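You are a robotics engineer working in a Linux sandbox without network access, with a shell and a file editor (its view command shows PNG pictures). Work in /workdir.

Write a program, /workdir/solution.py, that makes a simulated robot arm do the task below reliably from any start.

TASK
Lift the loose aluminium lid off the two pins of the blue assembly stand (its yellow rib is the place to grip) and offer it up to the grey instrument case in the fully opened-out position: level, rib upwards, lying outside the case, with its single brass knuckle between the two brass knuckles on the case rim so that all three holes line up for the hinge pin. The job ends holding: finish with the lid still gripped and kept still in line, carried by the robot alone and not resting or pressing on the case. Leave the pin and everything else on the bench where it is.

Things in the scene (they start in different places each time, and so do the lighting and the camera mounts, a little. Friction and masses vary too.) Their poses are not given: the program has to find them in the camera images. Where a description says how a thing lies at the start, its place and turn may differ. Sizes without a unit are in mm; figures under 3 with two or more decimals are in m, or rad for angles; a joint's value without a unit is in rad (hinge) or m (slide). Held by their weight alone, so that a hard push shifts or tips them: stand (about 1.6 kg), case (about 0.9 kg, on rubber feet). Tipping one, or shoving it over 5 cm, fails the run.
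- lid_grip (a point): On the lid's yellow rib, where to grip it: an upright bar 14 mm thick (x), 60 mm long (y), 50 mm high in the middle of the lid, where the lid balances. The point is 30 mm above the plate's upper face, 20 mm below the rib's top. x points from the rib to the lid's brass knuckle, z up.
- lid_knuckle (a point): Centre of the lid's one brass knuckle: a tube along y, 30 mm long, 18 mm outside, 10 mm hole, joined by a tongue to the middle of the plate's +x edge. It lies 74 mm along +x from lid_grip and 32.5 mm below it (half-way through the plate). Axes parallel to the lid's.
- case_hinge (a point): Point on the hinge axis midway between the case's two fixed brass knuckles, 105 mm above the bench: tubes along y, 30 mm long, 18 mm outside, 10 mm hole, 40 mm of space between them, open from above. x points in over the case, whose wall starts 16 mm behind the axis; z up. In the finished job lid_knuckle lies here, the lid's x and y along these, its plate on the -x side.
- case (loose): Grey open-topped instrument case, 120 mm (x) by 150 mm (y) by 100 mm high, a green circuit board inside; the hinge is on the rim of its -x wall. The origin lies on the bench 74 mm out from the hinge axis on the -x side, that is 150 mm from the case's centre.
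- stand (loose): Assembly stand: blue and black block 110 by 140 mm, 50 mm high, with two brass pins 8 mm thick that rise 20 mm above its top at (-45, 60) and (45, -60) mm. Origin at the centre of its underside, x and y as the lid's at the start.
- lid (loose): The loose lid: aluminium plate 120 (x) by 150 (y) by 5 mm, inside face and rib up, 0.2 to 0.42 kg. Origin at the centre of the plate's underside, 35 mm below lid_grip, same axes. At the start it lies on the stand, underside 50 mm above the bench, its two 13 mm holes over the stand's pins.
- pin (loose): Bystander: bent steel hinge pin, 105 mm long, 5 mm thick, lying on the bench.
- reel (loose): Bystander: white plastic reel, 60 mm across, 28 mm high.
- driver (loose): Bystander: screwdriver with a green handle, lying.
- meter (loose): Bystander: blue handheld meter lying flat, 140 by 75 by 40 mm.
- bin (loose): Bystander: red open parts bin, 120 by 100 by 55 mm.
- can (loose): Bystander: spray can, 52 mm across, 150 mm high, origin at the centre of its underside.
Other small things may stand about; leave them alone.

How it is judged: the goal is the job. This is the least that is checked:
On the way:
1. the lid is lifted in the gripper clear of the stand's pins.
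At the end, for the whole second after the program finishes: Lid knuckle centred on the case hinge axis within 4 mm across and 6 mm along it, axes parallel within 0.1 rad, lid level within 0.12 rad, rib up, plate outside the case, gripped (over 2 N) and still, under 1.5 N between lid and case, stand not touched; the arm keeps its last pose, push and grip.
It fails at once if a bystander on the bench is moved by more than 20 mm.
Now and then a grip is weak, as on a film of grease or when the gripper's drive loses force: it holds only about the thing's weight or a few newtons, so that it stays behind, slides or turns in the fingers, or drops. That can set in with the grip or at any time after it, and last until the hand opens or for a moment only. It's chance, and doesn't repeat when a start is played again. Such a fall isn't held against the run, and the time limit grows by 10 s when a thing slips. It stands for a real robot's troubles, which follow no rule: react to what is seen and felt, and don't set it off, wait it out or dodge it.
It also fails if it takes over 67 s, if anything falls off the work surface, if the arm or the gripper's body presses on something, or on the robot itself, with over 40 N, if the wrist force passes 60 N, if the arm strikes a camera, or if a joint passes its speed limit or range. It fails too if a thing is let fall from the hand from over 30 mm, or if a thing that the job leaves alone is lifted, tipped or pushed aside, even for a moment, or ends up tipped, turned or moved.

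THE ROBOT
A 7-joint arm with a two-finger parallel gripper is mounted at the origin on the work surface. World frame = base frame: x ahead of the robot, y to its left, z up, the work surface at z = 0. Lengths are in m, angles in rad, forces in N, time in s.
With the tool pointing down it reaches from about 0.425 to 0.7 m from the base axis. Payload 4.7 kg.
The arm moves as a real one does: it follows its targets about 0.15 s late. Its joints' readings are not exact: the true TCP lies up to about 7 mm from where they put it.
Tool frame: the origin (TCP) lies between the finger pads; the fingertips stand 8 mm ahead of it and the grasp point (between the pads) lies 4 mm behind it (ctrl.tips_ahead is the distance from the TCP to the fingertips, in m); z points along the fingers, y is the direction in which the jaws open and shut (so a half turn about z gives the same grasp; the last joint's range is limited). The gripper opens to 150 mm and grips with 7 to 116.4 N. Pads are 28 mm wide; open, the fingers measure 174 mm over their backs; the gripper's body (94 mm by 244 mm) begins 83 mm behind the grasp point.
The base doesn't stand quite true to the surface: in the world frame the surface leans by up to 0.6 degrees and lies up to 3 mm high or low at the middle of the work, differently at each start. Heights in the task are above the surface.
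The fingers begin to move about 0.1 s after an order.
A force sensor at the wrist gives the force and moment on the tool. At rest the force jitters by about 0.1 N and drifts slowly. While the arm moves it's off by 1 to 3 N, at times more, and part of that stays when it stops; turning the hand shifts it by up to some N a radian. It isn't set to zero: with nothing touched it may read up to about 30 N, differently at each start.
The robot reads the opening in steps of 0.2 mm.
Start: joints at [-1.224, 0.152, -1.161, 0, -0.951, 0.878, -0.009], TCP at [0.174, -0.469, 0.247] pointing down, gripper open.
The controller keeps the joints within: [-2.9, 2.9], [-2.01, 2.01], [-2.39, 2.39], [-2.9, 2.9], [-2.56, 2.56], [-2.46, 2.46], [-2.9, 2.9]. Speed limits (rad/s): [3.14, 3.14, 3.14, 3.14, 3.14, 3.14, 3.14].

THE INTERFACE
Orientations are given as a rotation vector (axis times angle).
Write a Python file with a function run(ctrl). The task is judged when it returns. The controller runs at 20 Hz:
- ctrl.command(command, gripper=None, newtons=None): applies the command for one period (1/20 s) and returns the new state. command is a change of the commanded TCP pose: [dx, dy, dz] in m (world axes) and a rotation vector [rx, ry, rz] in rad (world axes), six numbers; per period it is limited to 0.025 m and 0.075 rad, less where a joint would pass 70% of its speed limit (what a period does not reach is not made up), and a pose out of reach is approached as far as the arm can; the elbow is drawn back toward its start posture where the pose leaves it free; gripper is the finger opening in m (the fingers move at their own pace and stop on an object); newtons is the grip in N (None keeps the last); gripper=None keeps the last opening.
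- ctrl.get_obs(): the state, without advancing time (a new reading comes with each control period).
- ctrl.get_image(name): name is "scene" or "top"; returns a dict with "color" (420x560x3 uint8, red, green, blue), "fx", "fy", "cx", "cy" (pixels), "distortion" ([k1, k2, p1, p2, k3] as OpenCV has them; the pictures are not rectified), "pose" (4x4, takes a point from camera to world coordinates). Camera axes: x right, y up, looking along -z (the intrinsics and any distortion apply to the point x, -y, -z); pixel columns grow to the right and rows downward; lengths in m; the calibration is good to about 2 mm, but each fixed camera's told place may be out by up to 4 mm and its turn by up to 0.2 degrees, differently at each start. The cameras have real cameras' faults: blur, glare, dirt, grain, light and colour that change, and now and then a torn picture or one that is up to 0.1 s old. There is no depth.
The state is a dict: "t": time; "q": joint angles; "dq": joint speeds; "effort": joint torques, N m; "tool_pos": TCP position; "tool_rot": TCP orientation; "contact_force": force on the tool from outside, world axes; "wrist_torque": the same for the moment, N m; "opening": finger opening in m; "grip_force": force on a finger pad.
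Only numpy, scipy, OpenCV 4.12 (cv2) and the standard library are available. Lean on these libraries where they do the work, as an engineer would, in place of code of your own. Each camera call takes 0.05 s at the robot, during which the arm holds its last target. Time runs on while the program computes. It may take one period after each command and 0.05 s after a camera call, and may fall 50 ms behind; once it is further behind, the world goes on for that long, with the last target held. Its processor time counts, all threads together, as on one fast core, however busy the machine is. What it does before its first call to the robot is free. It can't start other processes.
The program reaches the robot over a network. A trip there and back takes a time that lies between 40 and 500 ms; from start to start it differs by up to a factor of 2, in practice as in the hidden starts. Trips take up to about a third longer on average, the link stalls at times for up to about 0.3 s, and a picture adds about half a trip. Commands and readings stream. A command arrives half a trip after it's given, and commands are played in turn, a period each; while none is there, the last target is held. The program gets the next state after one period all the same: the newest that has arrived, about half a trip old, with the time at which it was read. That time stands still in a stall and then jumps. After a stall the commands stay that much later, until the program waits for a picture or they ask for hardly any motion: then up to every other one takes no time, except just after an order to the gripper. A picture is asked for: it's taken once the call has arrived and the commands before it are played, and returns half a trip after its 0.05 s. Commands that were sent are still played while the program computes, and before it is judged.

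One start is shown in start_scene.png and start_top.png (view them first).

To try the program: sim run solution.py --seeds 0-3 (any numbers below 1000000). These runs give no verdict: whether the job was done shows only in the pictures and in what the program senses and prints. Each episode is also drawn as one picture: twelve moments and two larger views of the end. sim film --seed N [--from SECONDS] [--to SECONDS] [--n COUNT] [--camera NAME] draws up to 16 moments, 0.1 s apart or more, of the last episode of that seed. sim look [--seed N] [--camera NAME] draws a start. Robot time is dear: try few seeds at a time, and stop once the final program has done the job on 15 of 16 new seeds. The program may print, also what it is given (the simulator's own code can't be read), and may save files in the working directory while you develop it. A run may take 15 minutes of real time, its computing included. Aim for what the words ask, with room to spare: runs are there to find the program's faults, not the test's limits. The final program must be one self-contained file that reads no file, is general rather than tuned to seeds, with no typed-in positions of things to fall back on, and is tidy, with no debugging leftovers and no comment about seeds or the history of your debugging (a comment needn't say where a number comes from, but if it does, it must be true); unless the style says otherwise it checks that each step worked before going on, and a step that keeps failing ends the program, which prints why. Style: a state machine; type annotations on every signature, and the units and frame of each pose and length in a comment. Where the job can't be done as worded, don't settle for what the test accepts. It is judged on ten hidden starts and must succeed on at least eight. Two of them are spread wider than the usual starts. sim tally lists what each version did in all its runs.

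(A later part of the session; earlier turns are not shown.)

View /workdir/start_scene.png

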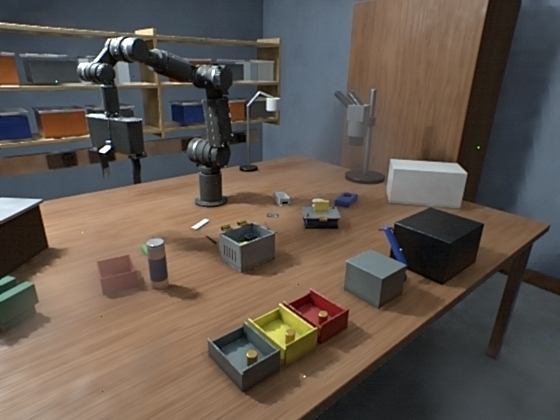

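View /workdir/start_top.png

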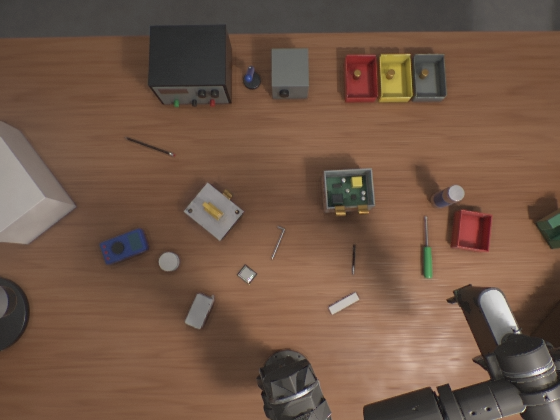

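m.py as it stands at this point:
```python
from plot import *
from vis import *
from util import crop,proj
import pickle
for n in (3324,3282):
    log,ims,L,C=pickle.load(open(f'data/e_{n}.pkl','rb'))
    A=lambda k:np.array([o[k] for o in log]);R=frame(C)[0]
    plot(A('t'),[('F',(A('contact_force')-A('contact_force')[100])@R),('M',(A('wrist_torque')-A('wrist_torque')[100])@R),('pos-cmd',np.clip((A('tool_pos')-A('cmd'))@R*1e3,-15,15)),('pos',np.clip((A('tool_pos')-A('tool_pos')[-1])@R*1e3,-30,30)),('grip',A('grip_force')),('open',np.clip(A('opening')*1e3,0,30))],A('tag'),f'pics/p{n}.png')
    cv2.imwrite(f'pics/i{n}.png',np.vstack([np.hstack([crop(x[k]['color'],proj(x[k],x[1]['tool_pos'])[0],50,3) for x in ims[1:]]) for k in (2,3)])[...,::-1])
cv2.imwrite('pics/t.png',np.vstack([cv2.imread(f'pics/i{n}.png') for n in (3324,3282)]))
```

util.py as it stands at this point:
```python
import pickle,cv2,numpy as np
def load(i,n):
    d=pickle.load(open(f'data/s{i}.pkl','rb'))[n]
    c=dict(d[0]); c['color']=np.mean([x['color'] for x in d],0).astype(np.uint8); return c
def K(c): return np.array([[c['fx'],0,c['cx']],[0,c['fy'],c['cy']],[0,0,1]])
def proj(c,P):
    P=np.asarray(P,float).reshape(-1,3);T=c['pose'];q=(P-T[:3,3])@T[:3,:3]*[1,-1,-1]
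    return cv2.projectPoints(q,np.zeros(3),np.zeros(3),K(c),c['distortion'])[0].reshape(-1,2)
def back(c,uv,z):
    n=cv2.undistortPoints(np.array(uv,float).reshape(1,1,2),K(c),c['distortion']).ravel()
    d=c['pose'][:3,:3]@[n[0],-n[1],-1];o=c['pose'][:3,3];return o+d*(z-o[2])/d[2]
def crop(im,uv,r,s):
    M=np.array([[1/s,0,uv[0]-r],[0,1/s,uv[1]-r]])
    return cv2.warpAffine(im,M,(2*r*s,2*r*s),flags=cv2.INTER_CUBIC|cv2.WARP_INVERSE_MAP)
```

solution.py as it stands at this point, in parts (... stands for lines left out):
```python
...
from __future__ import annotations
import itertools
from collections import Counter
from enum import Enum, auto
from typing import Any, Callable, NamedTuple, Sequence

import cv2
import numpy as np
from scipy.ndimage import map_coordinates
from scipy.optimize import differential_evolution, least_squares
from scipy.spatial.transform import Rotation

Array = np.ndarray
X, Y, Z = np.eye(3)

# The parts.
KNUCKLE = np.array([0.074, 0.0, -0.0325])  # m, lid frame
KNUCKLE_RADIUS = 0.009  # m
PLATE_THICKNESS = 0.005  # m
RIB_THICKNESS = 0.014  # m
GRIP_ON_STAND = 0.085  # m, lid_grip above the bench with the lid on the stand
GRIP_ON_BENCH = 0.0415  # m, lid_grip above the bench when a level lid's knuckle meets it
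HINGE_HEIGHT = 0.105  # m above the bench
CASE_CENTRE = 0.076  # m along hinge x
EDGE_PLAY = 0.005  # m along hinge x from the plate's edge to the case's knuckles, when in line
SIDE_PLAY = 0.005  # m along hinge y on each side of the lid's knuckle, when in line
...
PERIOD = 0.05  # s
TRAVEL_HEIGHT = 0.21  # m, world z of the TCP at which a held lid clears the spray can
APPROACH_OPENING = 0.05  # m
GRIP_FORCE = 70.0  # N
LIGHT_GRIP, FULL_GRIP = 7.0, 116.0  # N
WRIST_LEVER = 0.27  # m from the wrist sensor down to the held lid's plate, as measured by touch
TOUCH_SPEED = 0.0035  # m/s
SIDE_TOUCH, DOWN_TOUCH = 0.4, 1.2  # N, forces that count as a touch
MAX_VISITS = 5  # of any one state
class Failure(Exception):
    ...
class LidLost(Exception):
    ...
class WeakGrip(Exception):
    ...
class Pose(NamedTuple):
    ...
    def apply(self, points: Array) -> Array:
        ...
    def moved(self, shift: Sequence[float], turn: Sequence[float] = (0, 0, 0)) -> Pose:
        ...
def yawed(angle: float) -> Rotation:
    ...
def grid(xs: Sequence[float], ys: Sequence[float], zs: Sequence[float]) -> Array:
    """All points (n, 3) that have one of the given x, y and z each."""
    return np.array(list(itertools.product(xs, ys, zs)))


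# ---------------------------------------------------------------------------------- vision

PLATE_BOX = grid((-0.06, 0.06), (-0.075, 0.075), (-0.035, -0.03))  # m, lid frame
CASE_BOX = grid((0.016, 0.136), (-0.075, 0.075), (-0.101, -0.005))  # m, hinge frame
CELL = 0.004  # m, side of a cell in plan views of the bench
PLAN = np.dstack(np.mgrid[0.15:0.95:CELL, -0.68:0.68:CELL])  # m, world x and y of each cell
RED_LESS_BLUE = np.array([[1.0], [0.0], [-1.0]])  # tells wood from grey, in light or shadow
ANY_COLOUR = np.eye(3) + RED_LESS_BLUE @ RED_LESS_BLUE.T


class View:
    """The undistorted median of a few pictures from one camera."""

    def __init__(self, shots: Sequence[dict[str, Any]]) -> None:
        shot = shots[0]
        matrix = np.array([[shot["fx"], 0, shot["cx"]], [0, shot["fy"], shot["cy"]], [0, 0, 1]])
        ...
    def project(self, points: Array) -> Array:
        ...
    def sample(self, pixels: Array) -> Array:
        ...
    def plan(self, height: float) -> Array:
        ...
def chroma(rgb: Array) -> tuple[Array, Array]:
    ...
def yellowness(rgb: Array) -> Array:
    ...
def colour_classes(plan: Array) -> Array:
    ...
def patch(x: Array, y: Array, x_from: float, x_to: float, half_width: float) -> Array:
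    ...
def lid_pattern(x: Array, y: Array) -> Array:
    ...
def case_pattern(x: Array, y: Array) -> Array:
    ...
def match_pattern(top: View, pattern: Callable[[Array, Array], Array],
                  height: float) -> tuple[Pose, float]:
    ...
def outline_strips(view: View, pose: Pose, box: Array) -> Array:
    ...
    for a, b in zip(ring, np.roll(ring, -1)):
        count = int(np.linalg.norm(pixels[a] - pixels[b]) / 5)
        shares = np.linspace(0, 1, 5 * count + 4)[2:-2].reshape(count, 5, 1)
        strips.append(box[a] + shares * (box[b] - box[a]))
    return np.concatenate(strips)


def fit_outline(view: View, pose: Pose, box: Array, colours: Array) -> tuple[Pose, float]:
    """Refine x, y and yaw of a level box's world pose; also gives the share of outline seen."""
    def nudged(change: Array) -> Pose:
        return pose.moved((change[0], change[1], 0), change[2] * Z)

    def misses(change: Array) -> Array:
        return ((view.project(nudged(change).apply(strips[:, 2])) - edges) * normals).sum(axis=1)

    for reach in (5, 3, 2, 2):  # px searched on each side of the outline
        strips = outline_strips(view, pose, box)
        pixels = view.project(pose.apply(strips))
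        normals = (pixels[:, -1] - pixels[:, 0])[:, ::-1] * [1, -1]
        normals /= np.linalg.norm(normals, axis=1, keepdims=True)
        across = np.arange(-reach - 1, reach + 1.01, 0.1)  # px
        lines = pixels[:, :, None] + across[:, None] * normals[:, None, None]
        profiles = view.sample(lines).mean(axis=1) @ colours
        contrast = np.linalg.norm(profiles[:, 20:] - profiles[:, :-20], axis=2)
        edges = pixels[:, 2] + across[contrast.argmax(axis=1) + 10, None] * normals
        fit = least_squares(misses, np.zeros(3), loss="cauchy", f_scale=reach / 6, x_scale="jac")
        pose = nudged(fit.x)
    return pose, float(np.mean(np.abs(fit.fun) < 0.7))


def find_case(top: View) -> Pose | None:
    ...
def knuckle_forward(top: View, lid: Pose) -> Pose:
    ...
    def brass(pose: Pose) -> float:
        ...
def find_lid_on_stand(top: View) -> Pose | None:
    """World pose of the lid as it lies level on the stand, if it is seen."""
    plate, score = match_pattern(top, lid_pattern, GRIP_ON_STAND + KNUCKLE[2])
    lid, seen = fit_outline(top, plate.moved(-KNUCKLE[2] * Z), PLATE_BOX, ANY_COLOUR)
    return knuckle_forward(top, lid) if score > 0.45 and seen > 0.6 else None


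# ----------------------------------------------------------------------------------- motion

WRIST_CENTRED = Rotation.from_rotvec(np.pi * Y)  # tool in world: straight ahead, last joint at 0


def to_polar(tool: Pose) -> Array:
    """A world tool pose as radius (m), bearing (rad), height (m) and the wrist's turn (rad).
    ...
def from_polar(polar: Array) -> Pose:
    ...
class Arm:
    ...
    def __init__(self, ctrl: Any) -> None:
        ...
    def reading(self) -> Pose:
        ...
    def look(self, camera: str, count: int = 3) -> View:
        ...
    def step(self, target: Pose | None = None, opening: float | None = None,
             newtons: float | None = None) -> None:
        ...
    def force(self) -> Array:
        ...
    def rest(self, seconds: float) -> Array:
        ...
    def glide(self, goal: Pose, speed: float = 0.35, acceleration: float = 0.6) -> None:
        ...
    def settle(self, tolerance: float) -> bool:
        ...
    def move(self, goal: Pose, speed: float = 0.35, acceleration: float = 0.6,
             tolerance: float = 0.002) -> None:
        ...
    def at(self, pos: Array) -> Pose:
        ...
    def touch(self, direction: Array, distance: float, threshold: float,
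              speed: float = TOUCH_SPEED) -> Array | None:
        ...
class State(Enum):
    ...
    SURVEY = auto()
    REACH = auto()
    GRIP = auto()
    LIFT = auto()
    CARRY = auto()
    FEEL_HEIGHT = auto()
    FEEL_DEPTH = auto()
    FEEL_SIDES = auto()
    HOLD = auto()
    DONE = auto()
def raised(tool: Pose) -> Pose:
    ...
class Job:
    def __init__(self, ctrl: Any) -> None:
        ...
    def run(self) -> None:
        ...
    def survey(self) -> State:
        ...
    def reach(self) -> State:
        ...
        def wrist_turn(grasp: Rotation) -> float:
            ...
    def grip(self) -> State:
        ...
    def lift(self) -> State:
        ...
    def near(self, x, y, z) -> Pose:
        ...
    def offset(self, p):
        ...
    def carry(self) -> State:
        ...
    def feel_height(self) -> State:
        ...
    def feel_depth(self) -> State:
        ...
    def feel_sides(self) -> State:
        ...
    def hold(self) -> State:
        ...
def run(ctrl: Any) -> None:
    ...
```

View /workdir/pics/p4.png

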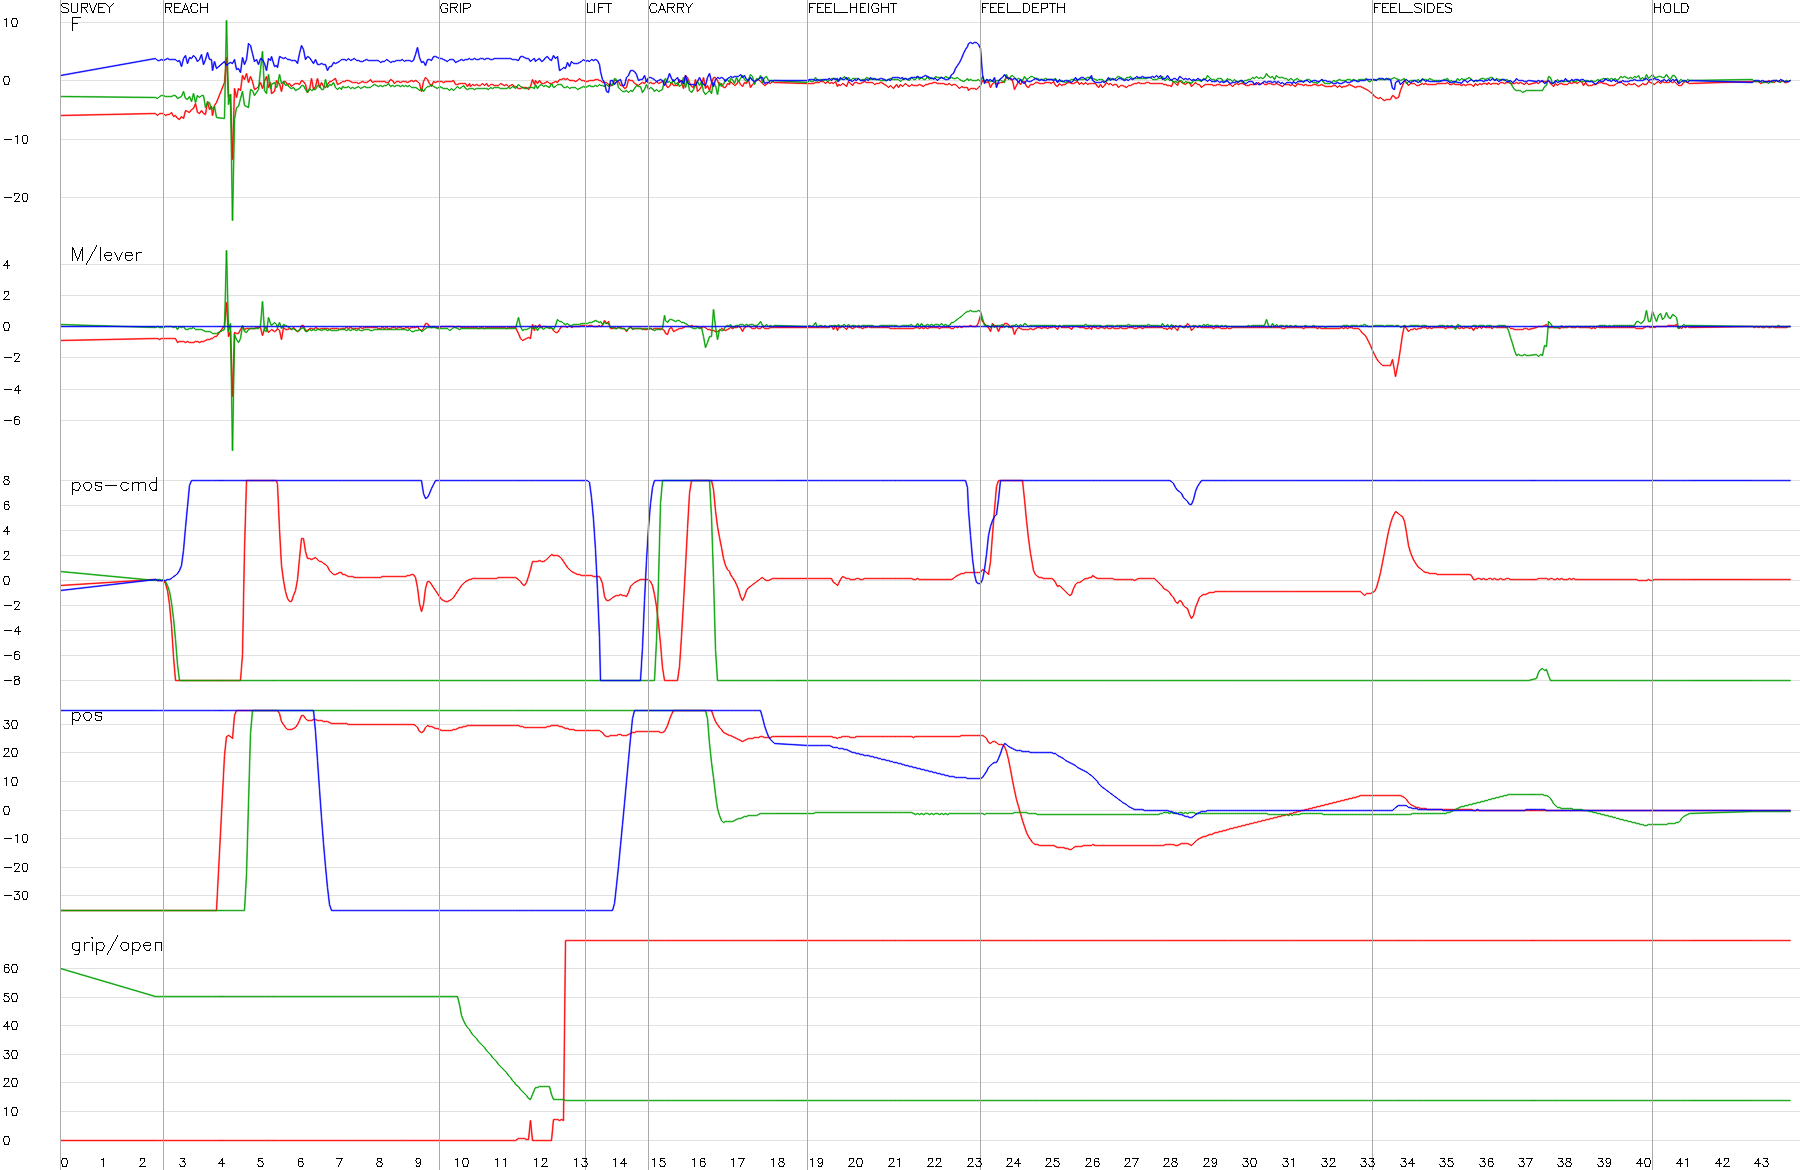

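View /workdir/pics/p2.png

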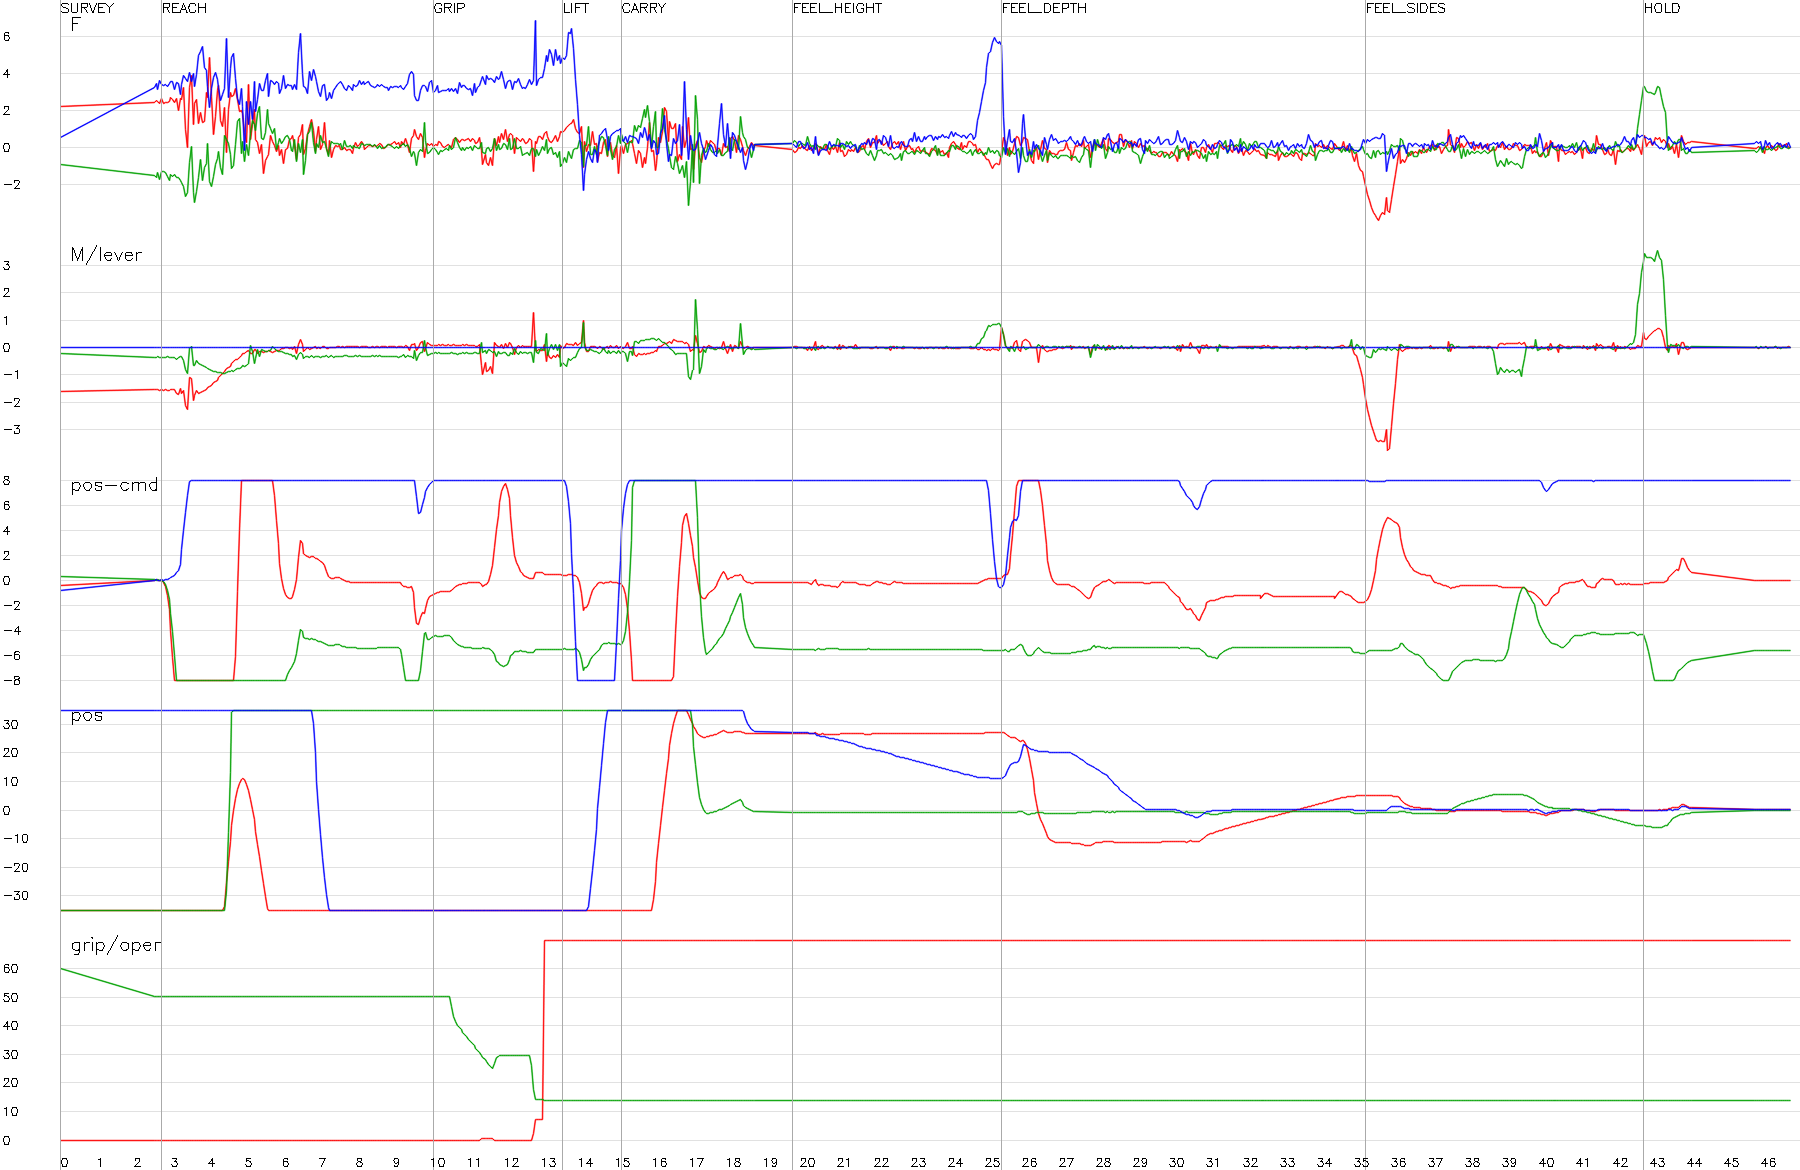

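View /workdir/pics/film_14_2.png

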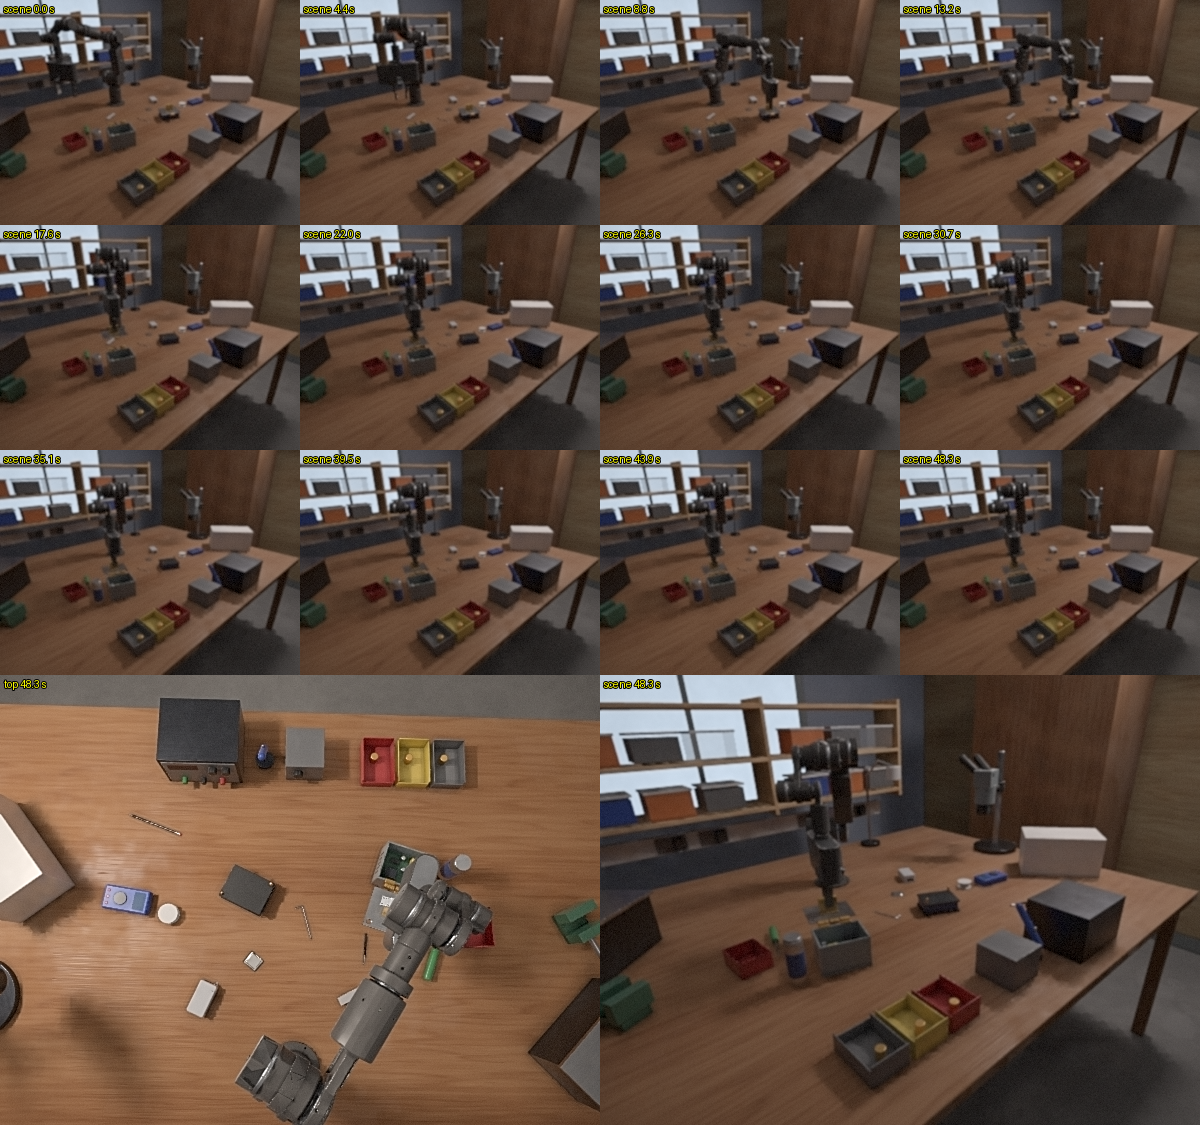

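```bash
cd /workdir; python3 - <<'E'
s=open('solution.py').read()
a=s.index('def fit_outline'); b=s.index('    def misses')
s=s[:a]+'''def fit_outline(view: View, pose: Pose, box: Array, colours: Array,
                freedoms: Array = LEVEL_FREEDOMS,
                reaches: Sequence[float] = (5, 3, 2, 2)) -> tuple[Pose, float]:
    """Refine a box's world pose on its silhouette; also gives the share of that which is seen.

    Each row of freedoms is a way the box may move: a shift (m) and a turn (rad) in its own axes.
    Each reach is one pass: how many px to look for the edge on either side.
    """
    def nudged(amounts: Array) -> Pose:
        return pose.moved(*np.split(amounts @ freedoms, 2))

'''+s[b:]
s=s.replace("def misses(change: Array)","def misses(amounts: Array)").replace("nudged(change).apply","nudged(amounts).apply")
s=s.replace("for reach in (5, 3, 2, 2):  # px searched on each side of the outline","for reach in reaches:")
s=s.replace('''fit = least_squares(misses, np.zeros(3), loss="cauchy", f_scale=reach / 6, x_scale="jac")''','''fit = least_squares(misses, np.zeros(len(freedoms)), loss="cauchy", f_scale=reach / 6,
                            x_scale="jac", ftol=1e-4)''')
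s=s.replace('''RED_LESS_BLUE.T
''','''RED_LESS_BLUE.T
LEVEL_FREEDOMS = np.eye(6)[[0, 1, 5]]  # x, y and yaw
''')
s=s.replace("from scipy.ndimage import map_coordinates\n","")
s=s.replace('''CASE_BOX =''','''PLATE_CORNERS = grid((-0.06, 0.06), (-0.075, 0.075), (-0.0325,))[[0, 1, 3, 2]]  # m, lid frame
PLATE_SIDES = np.linspace(PLATE_CORNERS, np.roll(PLATE_CORNERS, -1, axis=0), 14, axis=1)[:, 1:-1]
RIB_POINTS = grid((0,), (-0.025, -0.018, 0, 0.018, 0.025), (-0.022, -0.003, 0.015))  # m, lid frame
CASE_BOX =''')
a=s.index('# ----------------------------------------------------------------------------------- motion')
s=s[:a]+'''def lid_likeness(view: View, positions: Array, rotations: Rotation) -> Array:
    """For n world poses (m), how well an outlined plate and a yellow rib show there, 0 to 1."""
    points = np.vstack([PLATE_SIDES.reshape(-1, 3), RIB_POINTS])
    pixels = view.project(points @ rotations.as_matrix().transpose(0, 2, 1) + positions[:, None])
    sides = pixels[:, :-len(RIB_POINTS)].reshape(len(positions), 4, -1, 2)
    normals = (sides[:, :, -1:] - sides[:, :, :1])[..., ::-1] * [1, -1]
    normals *= 1.2 / np.linalg.norm(normals, axis=-1, keepdims=True)  # px
    steps = np.log((view.sample(sides + normals) + 8) / (view.sample(sides - normals) + 8))
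    steps = steps.reshape(len(positions), -1, 3, 3).mean(axis=2) @ ANY_COLOUR
    outline = np.tanh(np.linalg.norm(steps, axis=-1)).mean(axis=1)
    rib = np.clip(yellowness(view.sample(pixels[:, -len(RIB_POINTS):])) / 0.4, 0, 1).mean(axis=1)
    return 0.7 * outline + 0.3 * rib


def search_lid(views: Sequence[View], guess: Pose, freedoms: Array,
               bounds: Sequence[tuple[float, float]]) -> tuple[Pose, float]:
    """The most lid-like world pose round a guess, and its likeness; freedoms as in fit_outline."""
    def cost(amounts: Array) -> Array:
        changes = amounts.T @ freedoms
        positions = guess.apply(changes[:, :3])
        rotations = guess.rot * Rotation.from_rotvec(changes[:, 3:])
        return -np.mean([lid_likeness(view, positions, rotations) for view in views], axis=0)

    best = differential_evolution(cost, bounds, popsize=20, maxiter=20 * len(bounds), tol=0.002,
                                  recombination=0.9, polish=False, vectorized=True,
                                  updating="deferred", rng=0)
    return guess.moved(*np.split(best.x @ freedoms, 2)), -best.fun


def sight_lid(scene: View, guess: Pose) -> tuple[Pose, float]:
    """World pose of a lid that may have slid and rolled from a guess, at the guess's distance."""
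    sideways = np.cross(Z, guess.rot.inv().apply(guess.pos - scene.eye))
    freedoms = np.array([np.r_[sideways / np.linalg.norm(sideways), 0, 0, 0], *np.eye(6)[2:4]])
    lid, sc = search_lid([scene], guess, freedoms, [(-0.025, 0.025), (-0.04, 0.02), (-0.4, 0.4)])
    return (lid, sc), fit_outline(scene, lid, PLATE_BOX, ANY_COLOUR, freedoms, reaches=(1.5, 1.5))


'''+s[a:]
open('solution.py','w').write(s)
E
cat > m.py <<'E'
from solution import *
from util import crop
import pickle,time,sys
np.set_printoptions(suppress=True,precision=3,linewidth=160)
o=[]
for i in sys.argv[1:]:
    log,ims,d=pickle.load(open(f'data/run{i}.pkl','rb'));P=lambda k:Pose(d[k][0],Rotation.from_rotvec(d[k][1]))
    for tag in ('SURVEY','CARRY','HOLD'):
        x=[m for m in ims if m[0]==tag and m[1]=='scene'];v=View([m[3] for m in x])
        g=P('lid') if tag=='SURVEY' else Pose(x[-1][2]['tool_pos']+.004*Z,P('goal').rot)
        t=time.process_time();r=sight_lid(v,g);t=time.process_time()-t
        c=v.project(g.pos-.02*Z);im=crop(v.rgb.astype(np.uint8),c,36,6);f=lambda u:np.round((u-c+36)*6).astype(np.int32)
        print(i,tag,end=' ')
        for (p,s),col in zip(r,((255,0,0),(0,255,255))):
            print((p.pos-g.pos)*1e3,(g.rot.inv()*p.rot).as_rotvec()[0].round(3),round(s,2),end=' | ')
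            cv2.polylines(im,[cv2.convexHull(f(v.project(p.apply(PLATE_BOX))))],True,col,1)
        print(round(t,2));o.append(im)
cv2.imwrite('pics/t.png',np.hstack([np.vstack(o[i:i+3]) for i in range(0,len(o),3)])[...,::-1])
E
python3 m.py 2 3 4 5
```

View /workdir/pics/t.png

```text
2 SURVEY [-2.653 -2.559  2.114] 0.05 0.74 | [-4.242 -4.143  4.124] 0.025 0.72 | 0.02
2 CARRY [-1.893 -3.436 -6.865] 0.064 0.73 | [-1.937 -3.638 -1.292] 0.009 0.61 | 0.02
2 HOLD [-1.885 -3.452 -5.838] 0.024 0.72 | [-1.779 -3.291 -3.205] 0.015 0.61 | 0.02
3 SURVEY [ 0.069  0.105 -4.086] 0.004 0.71 | [ 1.262  1.918 -2.373] -0.006 0.86 | 0.02
3 CARRY [ 9.939  9.624 -7.815] 0.011 0.61 | [ 2.627  2.527 -5.589] 0.014 0.7 | 0.02
3 HOLD [ 9.021  9.009 -8.483] -0.023 0.61 | [ 9.494  9.496 -7.559] -0.039 0.61 | 0.02
4 SURVEY [0.442 0.415 3.155] -0.043 0.58 | [-0.938 -0.86   6.248] 0.02 0.72 | 0.02
4 CARRY [ -0.488  -0.696 -10.393] -0.312 0.42 | [-3.254 -3.226 -3.183] -0.334 0.6 | 0.02
4 HOLD [-2.719 -3.934 -4.641] -0.296 0.42 | [-2.265 -2.64  -1.498] -0.302 0.5 | 0.02
5 SURVEY [-0.227 -0.412 -7.201] 0.044 0.73 | [-1.293 -2.504 -2.355] 0.007 0.86 | 0.02
5 CARRY [ 4.186  3.46  -3.105] 0.034 0.64 | [ 2.852  2.301 -0.698] 0.013 0.83 | 0.02
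5 HOLD [ 3.115  2.639 -4.358] 0.042 0.64 | [ 5.059  4.243 -2.569] 0.015 0.67 | 0.02
```

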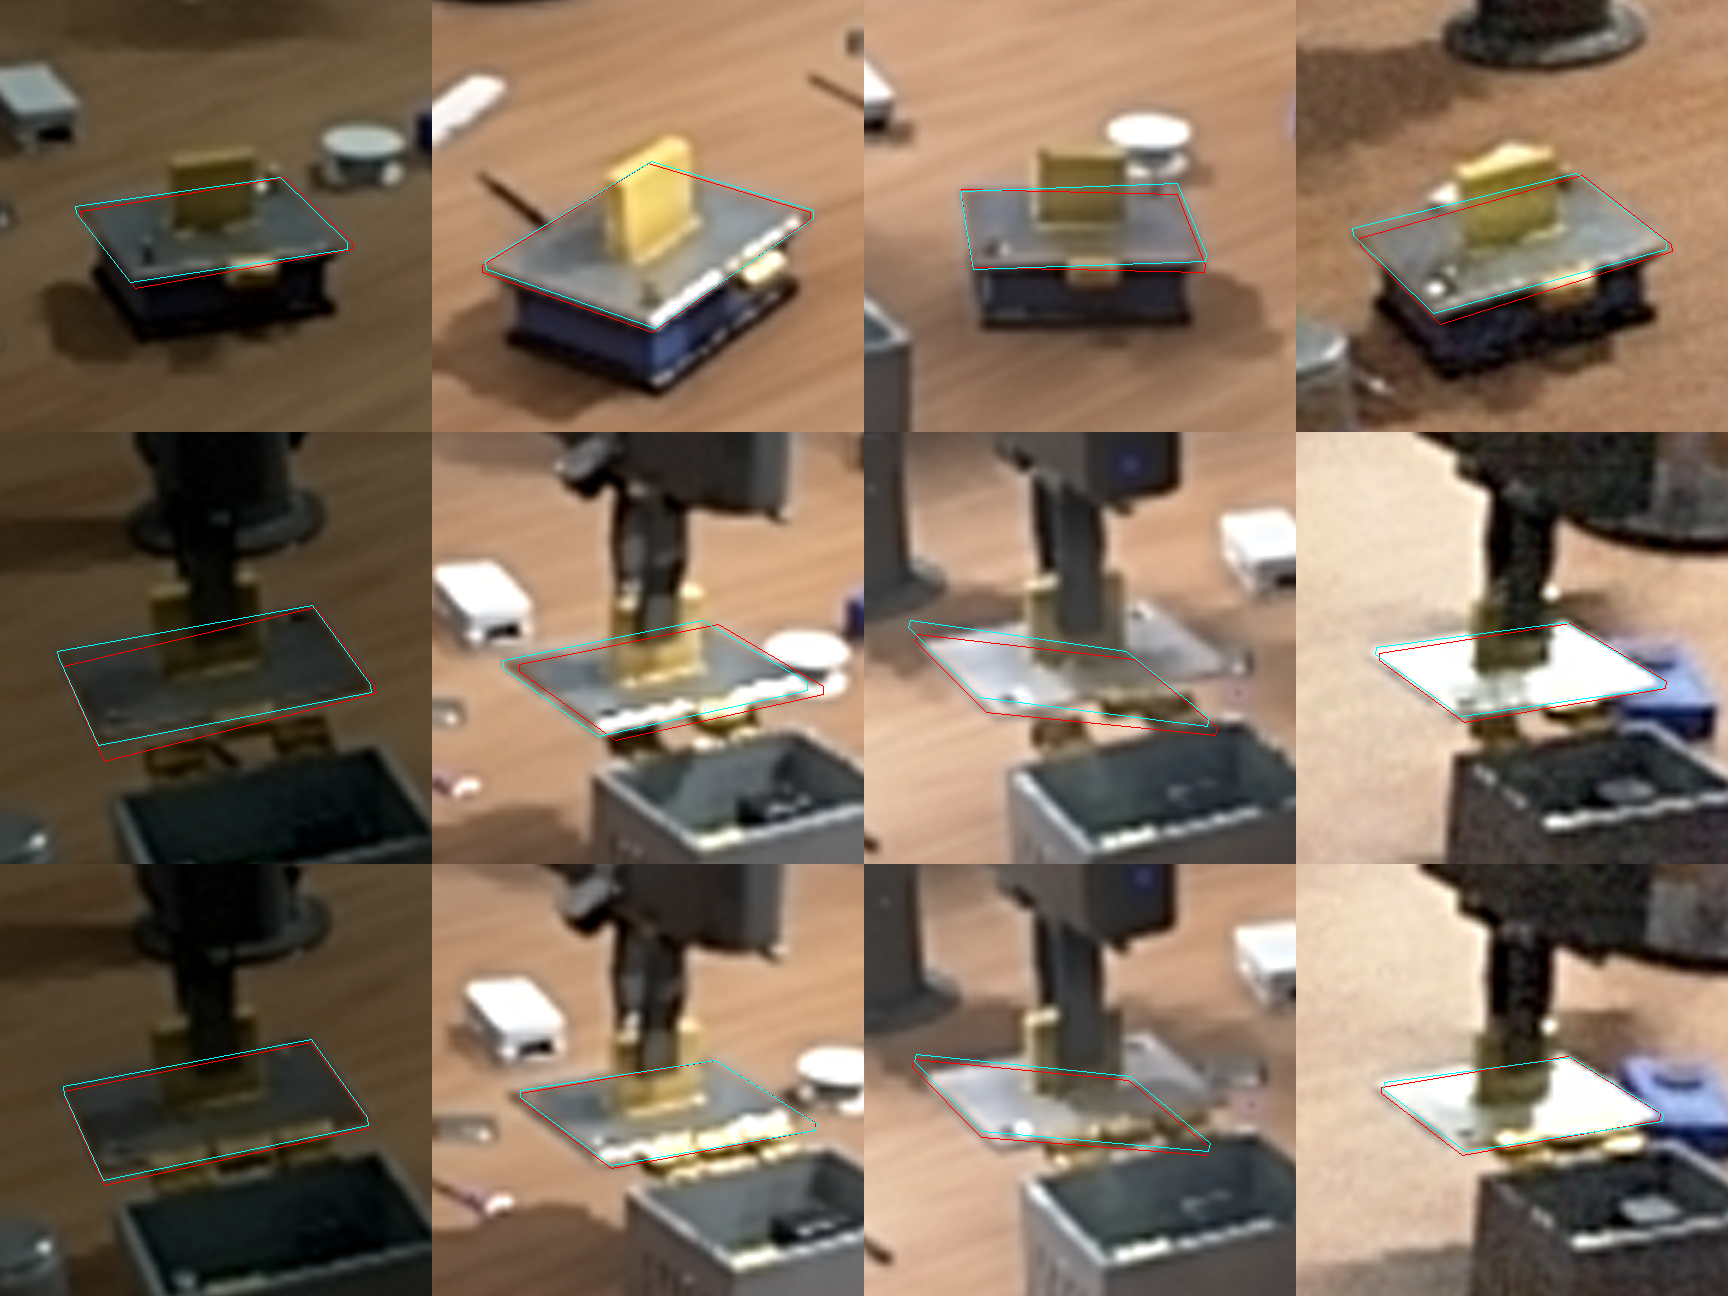

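```bash
cd /workdir; python3 - <<'E'
s=open('solution.py').read()
a=s.index('def lid_likeness'); b=s.index('def search_lid')
s=s[:a]+'''def lid_likeness(view: View, positions: Array, rotations: Rotation) -> Array:
    """For n world poses (m), how well an outlined grey plate and a yellow rib show, up to 1."""
    matrices = rotations.as_matrix().transpose(0, 2, 1)

    def pixels(points: Array) -> Array:
        return view.project(points.reshape(-1, 3) @ matrices + positions[:, None])

    lower, upper = (pixels(PLATE_SIDES + side * PLATE_THICKNESS * Z)
                    .reshape(len(positions), 4, -1, 2) for side in (-0.5, 0.5))
    outward = (upper[:, :, -1:] - upper[:, :, :1])[..., ::-1] * [1, -1]
    outward /= np.linalg.norm(outward, axis=-1, keepdims=True)
    rim = np.where(((upper - lower) * outward).sum(axis=-1, keepdims=True) > 0, upper, lower)
    steps = np.log((view.sample(rim + outward) + 8) / (view.sample(rim - outward) + 8))
    steps = steps.reshape(len(positions), -1, 3, 3).mean(axis=2)
    wood_outside = np.tanh(4 * steps @ RED_LESS_BLUE).mean(axis=(1, 2))
    any_edge = np.tanh(np.linalg.norm(steps, axis=-1)).mean(axis=1)
    grey = np.exp(-(sum(chroma(view.sample(pixels(PLATE_POINTS)))) / 0.35) ** 2).mean(axis=1)
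    yellow = np.clip(yellowness(view.sample(pixels(RIB_POINTS))) / 0.4, 0, 1).mean(axis=1)
    return 0.35 * wood_outside + 0.25 * any_edge + 0.15 * grey + 0.25 * yellow


'''+s[b:]
s=s.replace("RIB_POINTS =","PLATE_POINTS = PLATE_SIDES[:, ::2] * [0.8, 0.85, 1]  # m, lid frame\nRIB_POINTS =")
open('solution.py','w').write(s)
E
python3 m.py 2 3 4 5
cat > m2.py <<'E'
from solution import *
import pickle,time
np.set_printoptions(suppress=True,precision=3,linewidth=160)
for i in range(8):
    d=pickle.load(open(f'data/s{i}.pkl','rb'));t,s=View(d['top']),View(d['scene']);L=find_lid_on_stand(t)
    (p,sc),_=sight_lid(s,L);print(i,(p.pos-L.pos)*1e3,(L.rot.inv()*p.rot).as_rotvec()[0].round(3),round(sc,2),end=' || ')
    s.eye=s.eye-(p.pos-L.pos);t0=time.process_time()
    q,sc=search_lid([t,s],L.moved((.008,-.006,-.01),(0,0,.06)),np.eye(6),[(-.035,.035)]*2+[(-.045,.065)]+[(-.7,.7)]*2+[(-.25,.25)])
    print((q.pos-L.pos)*1e3,(L.rot.inv()*q.rot).as_rotvec(),round(sc,2),round(time.process_time()-t0,2))
E
python3 m2.py
```

```text
2 SURVEY [-3.304 -3.186  3.202] 0.025 0.7 | [-4.69  -4.533  4.019] 0.027 0.72 | 0.02
2 CARRY [-1.115 -2.023 -7.172] 0.001 0.65 | [-2.06  -3.737 -5.347] 0.05 0.61 | 0.02
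2 HOLD [-2.626 -4.809 -3.786] 0.021 0.65 | [-1.785 -3.272 -3.379] 0.015 0.65 | 0.02
3 SURVEY [ 0.277  0.423 -1.653] -0.031 0.57 | [ 1.124  1.691 -2.246] -0.005 0.86 | 0.03
3 CARRY [ 8.864  8.584 -8.352] -0.014 0.57 | [ 2.599  2.551 -5.371] 0.007 0.7 | 0.02
3 HOLD [ 8.959  8.948 -8.271] -0.038 0.6 | [ 9.266  9.284 -7.228] -0.038 0.61 | 0.02
4 SURVEY [-0.903 -0.847  4.194] -0.017 0.56 | [-1.001 -0.933  6.409] 0.02 0.78 | 0.02
4 CARRY [-2.232 -3.18  10.606] -0.013 0.45 | [1.169 1.568 5.931] -0.044 0.76 | 0.02
4 HOLD [-1.155 -1.672  7.691] -0.017 0.47 | [1.061 1.528 5.98 ] -0.044 0.7 | 0.02
5 SURVEY [-0.753 -1.366 -5.418] -0.017 0.69 | [-1.348 -2.406 -2.642] 0.008 0.86 | 0.02
5 CARRY [ 1.202  0.994 -4.98 ] -0.071 0.58 | [ 2.509  2.231 -0.653] 0.014 0.83 | 0.02
5 HOLD [ 2.076  1.759 -3.914] 0.007 0.56 | [ 4.765  4.03  -2.65 ] 0.016 0.67 | 0.02
0 [-2.417 -2.233  9.877] 0.079 0.43 || [-0.299 -1.557  1.95 ] [ 0.06   0.034 -0.002] 0.54 0.1
1 [-2.156 -3.5   -2.709] 0.014 0.5 || [-0.029  0.775  0.27 ] [ 0.007  0.01  -0.   ] 0.7 0.1
2 [-2.996 -2.89   2.889] 0.02 0.69 || [ 0.146 -0.793  0.609] [0.023 0.002 0.004] 0.77 0.11
3 [-0.062 -0.094 -1.641] -0.032 0.57 || [0.441 0.784 1.29 ] [-0.005  0.017 -0.006] 0.71 0.1
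4 [-0.342 -0.321  4.346] -0.015 0.56 || [-0.258 -0.266  0.468] [-0.002 -0.007 -0.006] 0.72 0.09
5 [-0.443 -0.803 -5.126] -0.013 0.68 || [-0.602  1.019 -0.494] [-0.012 -0.026  0.002] 0.78 0.14
6 [0.827 0.767 2.933] -0.011 0.52 || [ 0.862 -0.821  1.077] [-0.009  0.019  0.003] 0.69 0.1
7 [1.05  1.322 3.244] 0.033 0.59 || [-0.56   0.156  0.8  ] [ 0.018 -0.015 -0.008] 0.73 0.09
```

```bash
cd /workdir; cat > m3.py <<'E'
from solution import *
import pickle,sys
np.set_printoptions(suppress=True,precision=3,linewidth=160)
o=[];o2=[]
for i in sys.argv[1:]:
    log,ims,d=pickle.load(open(f'data/run{i}.pkl','rb'));P=lambda k:Pose(d[k][0],Rotation.from_rotvec(d[k][1]))
    r=[];c=[]
    for tag in ('CARRY','HOLD'):
        x=[m for m in ims if m[0]==tag and m[1]=='scene'];v=View([m[3] for m in x][:2])
        g=Pose(x[-1][2]['tool_pos']+.004*Z,P('goal').rot)
        if tag=='CARRY': sh=sight_lid(v,g)[0][0].pos-g.pos
        z,y=np.mgrid[-.055:.0451:.001,-.05:.0501:.001]
        im=v.sample(v.project(g.apply(np.dstack([0*y,y,z]))+sh));r.append(yellowness(im).clip(0,.6));c.append(im[::-1]);c.append(np.dstack([r[-1][::-1]*400]*3))
    _,s,_,(a,b)=cv2.minMaxLoc(cv2.matchTemplate(r[1],r[0][20:-15,10:-10],cv2.TM_CCOEFF_NORMED));print(i,s,a-10,b-20)
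    o.append(cv2.resize(np.hstack(c).astype(np.uint8),(800,200)))
    v=View([m[3] for m in ims if m[0]=='HOLD' and m[1]=='top']);x,y=np.mgrid[.04:-.16:-.00025,.1:-.1:-.00025]
    im=v.sample(v.project(P('hinge').apply(np.dstack([x,y,0*x])))).astype(np.uint8)
    for x0,x1,y0,y1 in((-9,9,-15,15),(-9,9,20,50),(-9,9,-50,-20),(-134,-14,-75,75)): cv2.rectangle(im,((100-y0)*4,(40-x0)*4),((100-y1)*4,(40-x1)*4),(0,255,255))
    o[-1]=np.vstack([o[-1],im])
cv2.imwrite('pics/t.png',np.vstack([np.hstack(o[:2]),np.hstack(o[2:])])[...,::-1])
E
python3 m3.py 2 3 4 5
```

View /workdir/pics/t.png

```text
2 0.9610735774040222 -1 0
3 0.9676207304000854 0 -1
4 0.9650587439537048 0 -1
5 0.8961754441261292 0 -3
```

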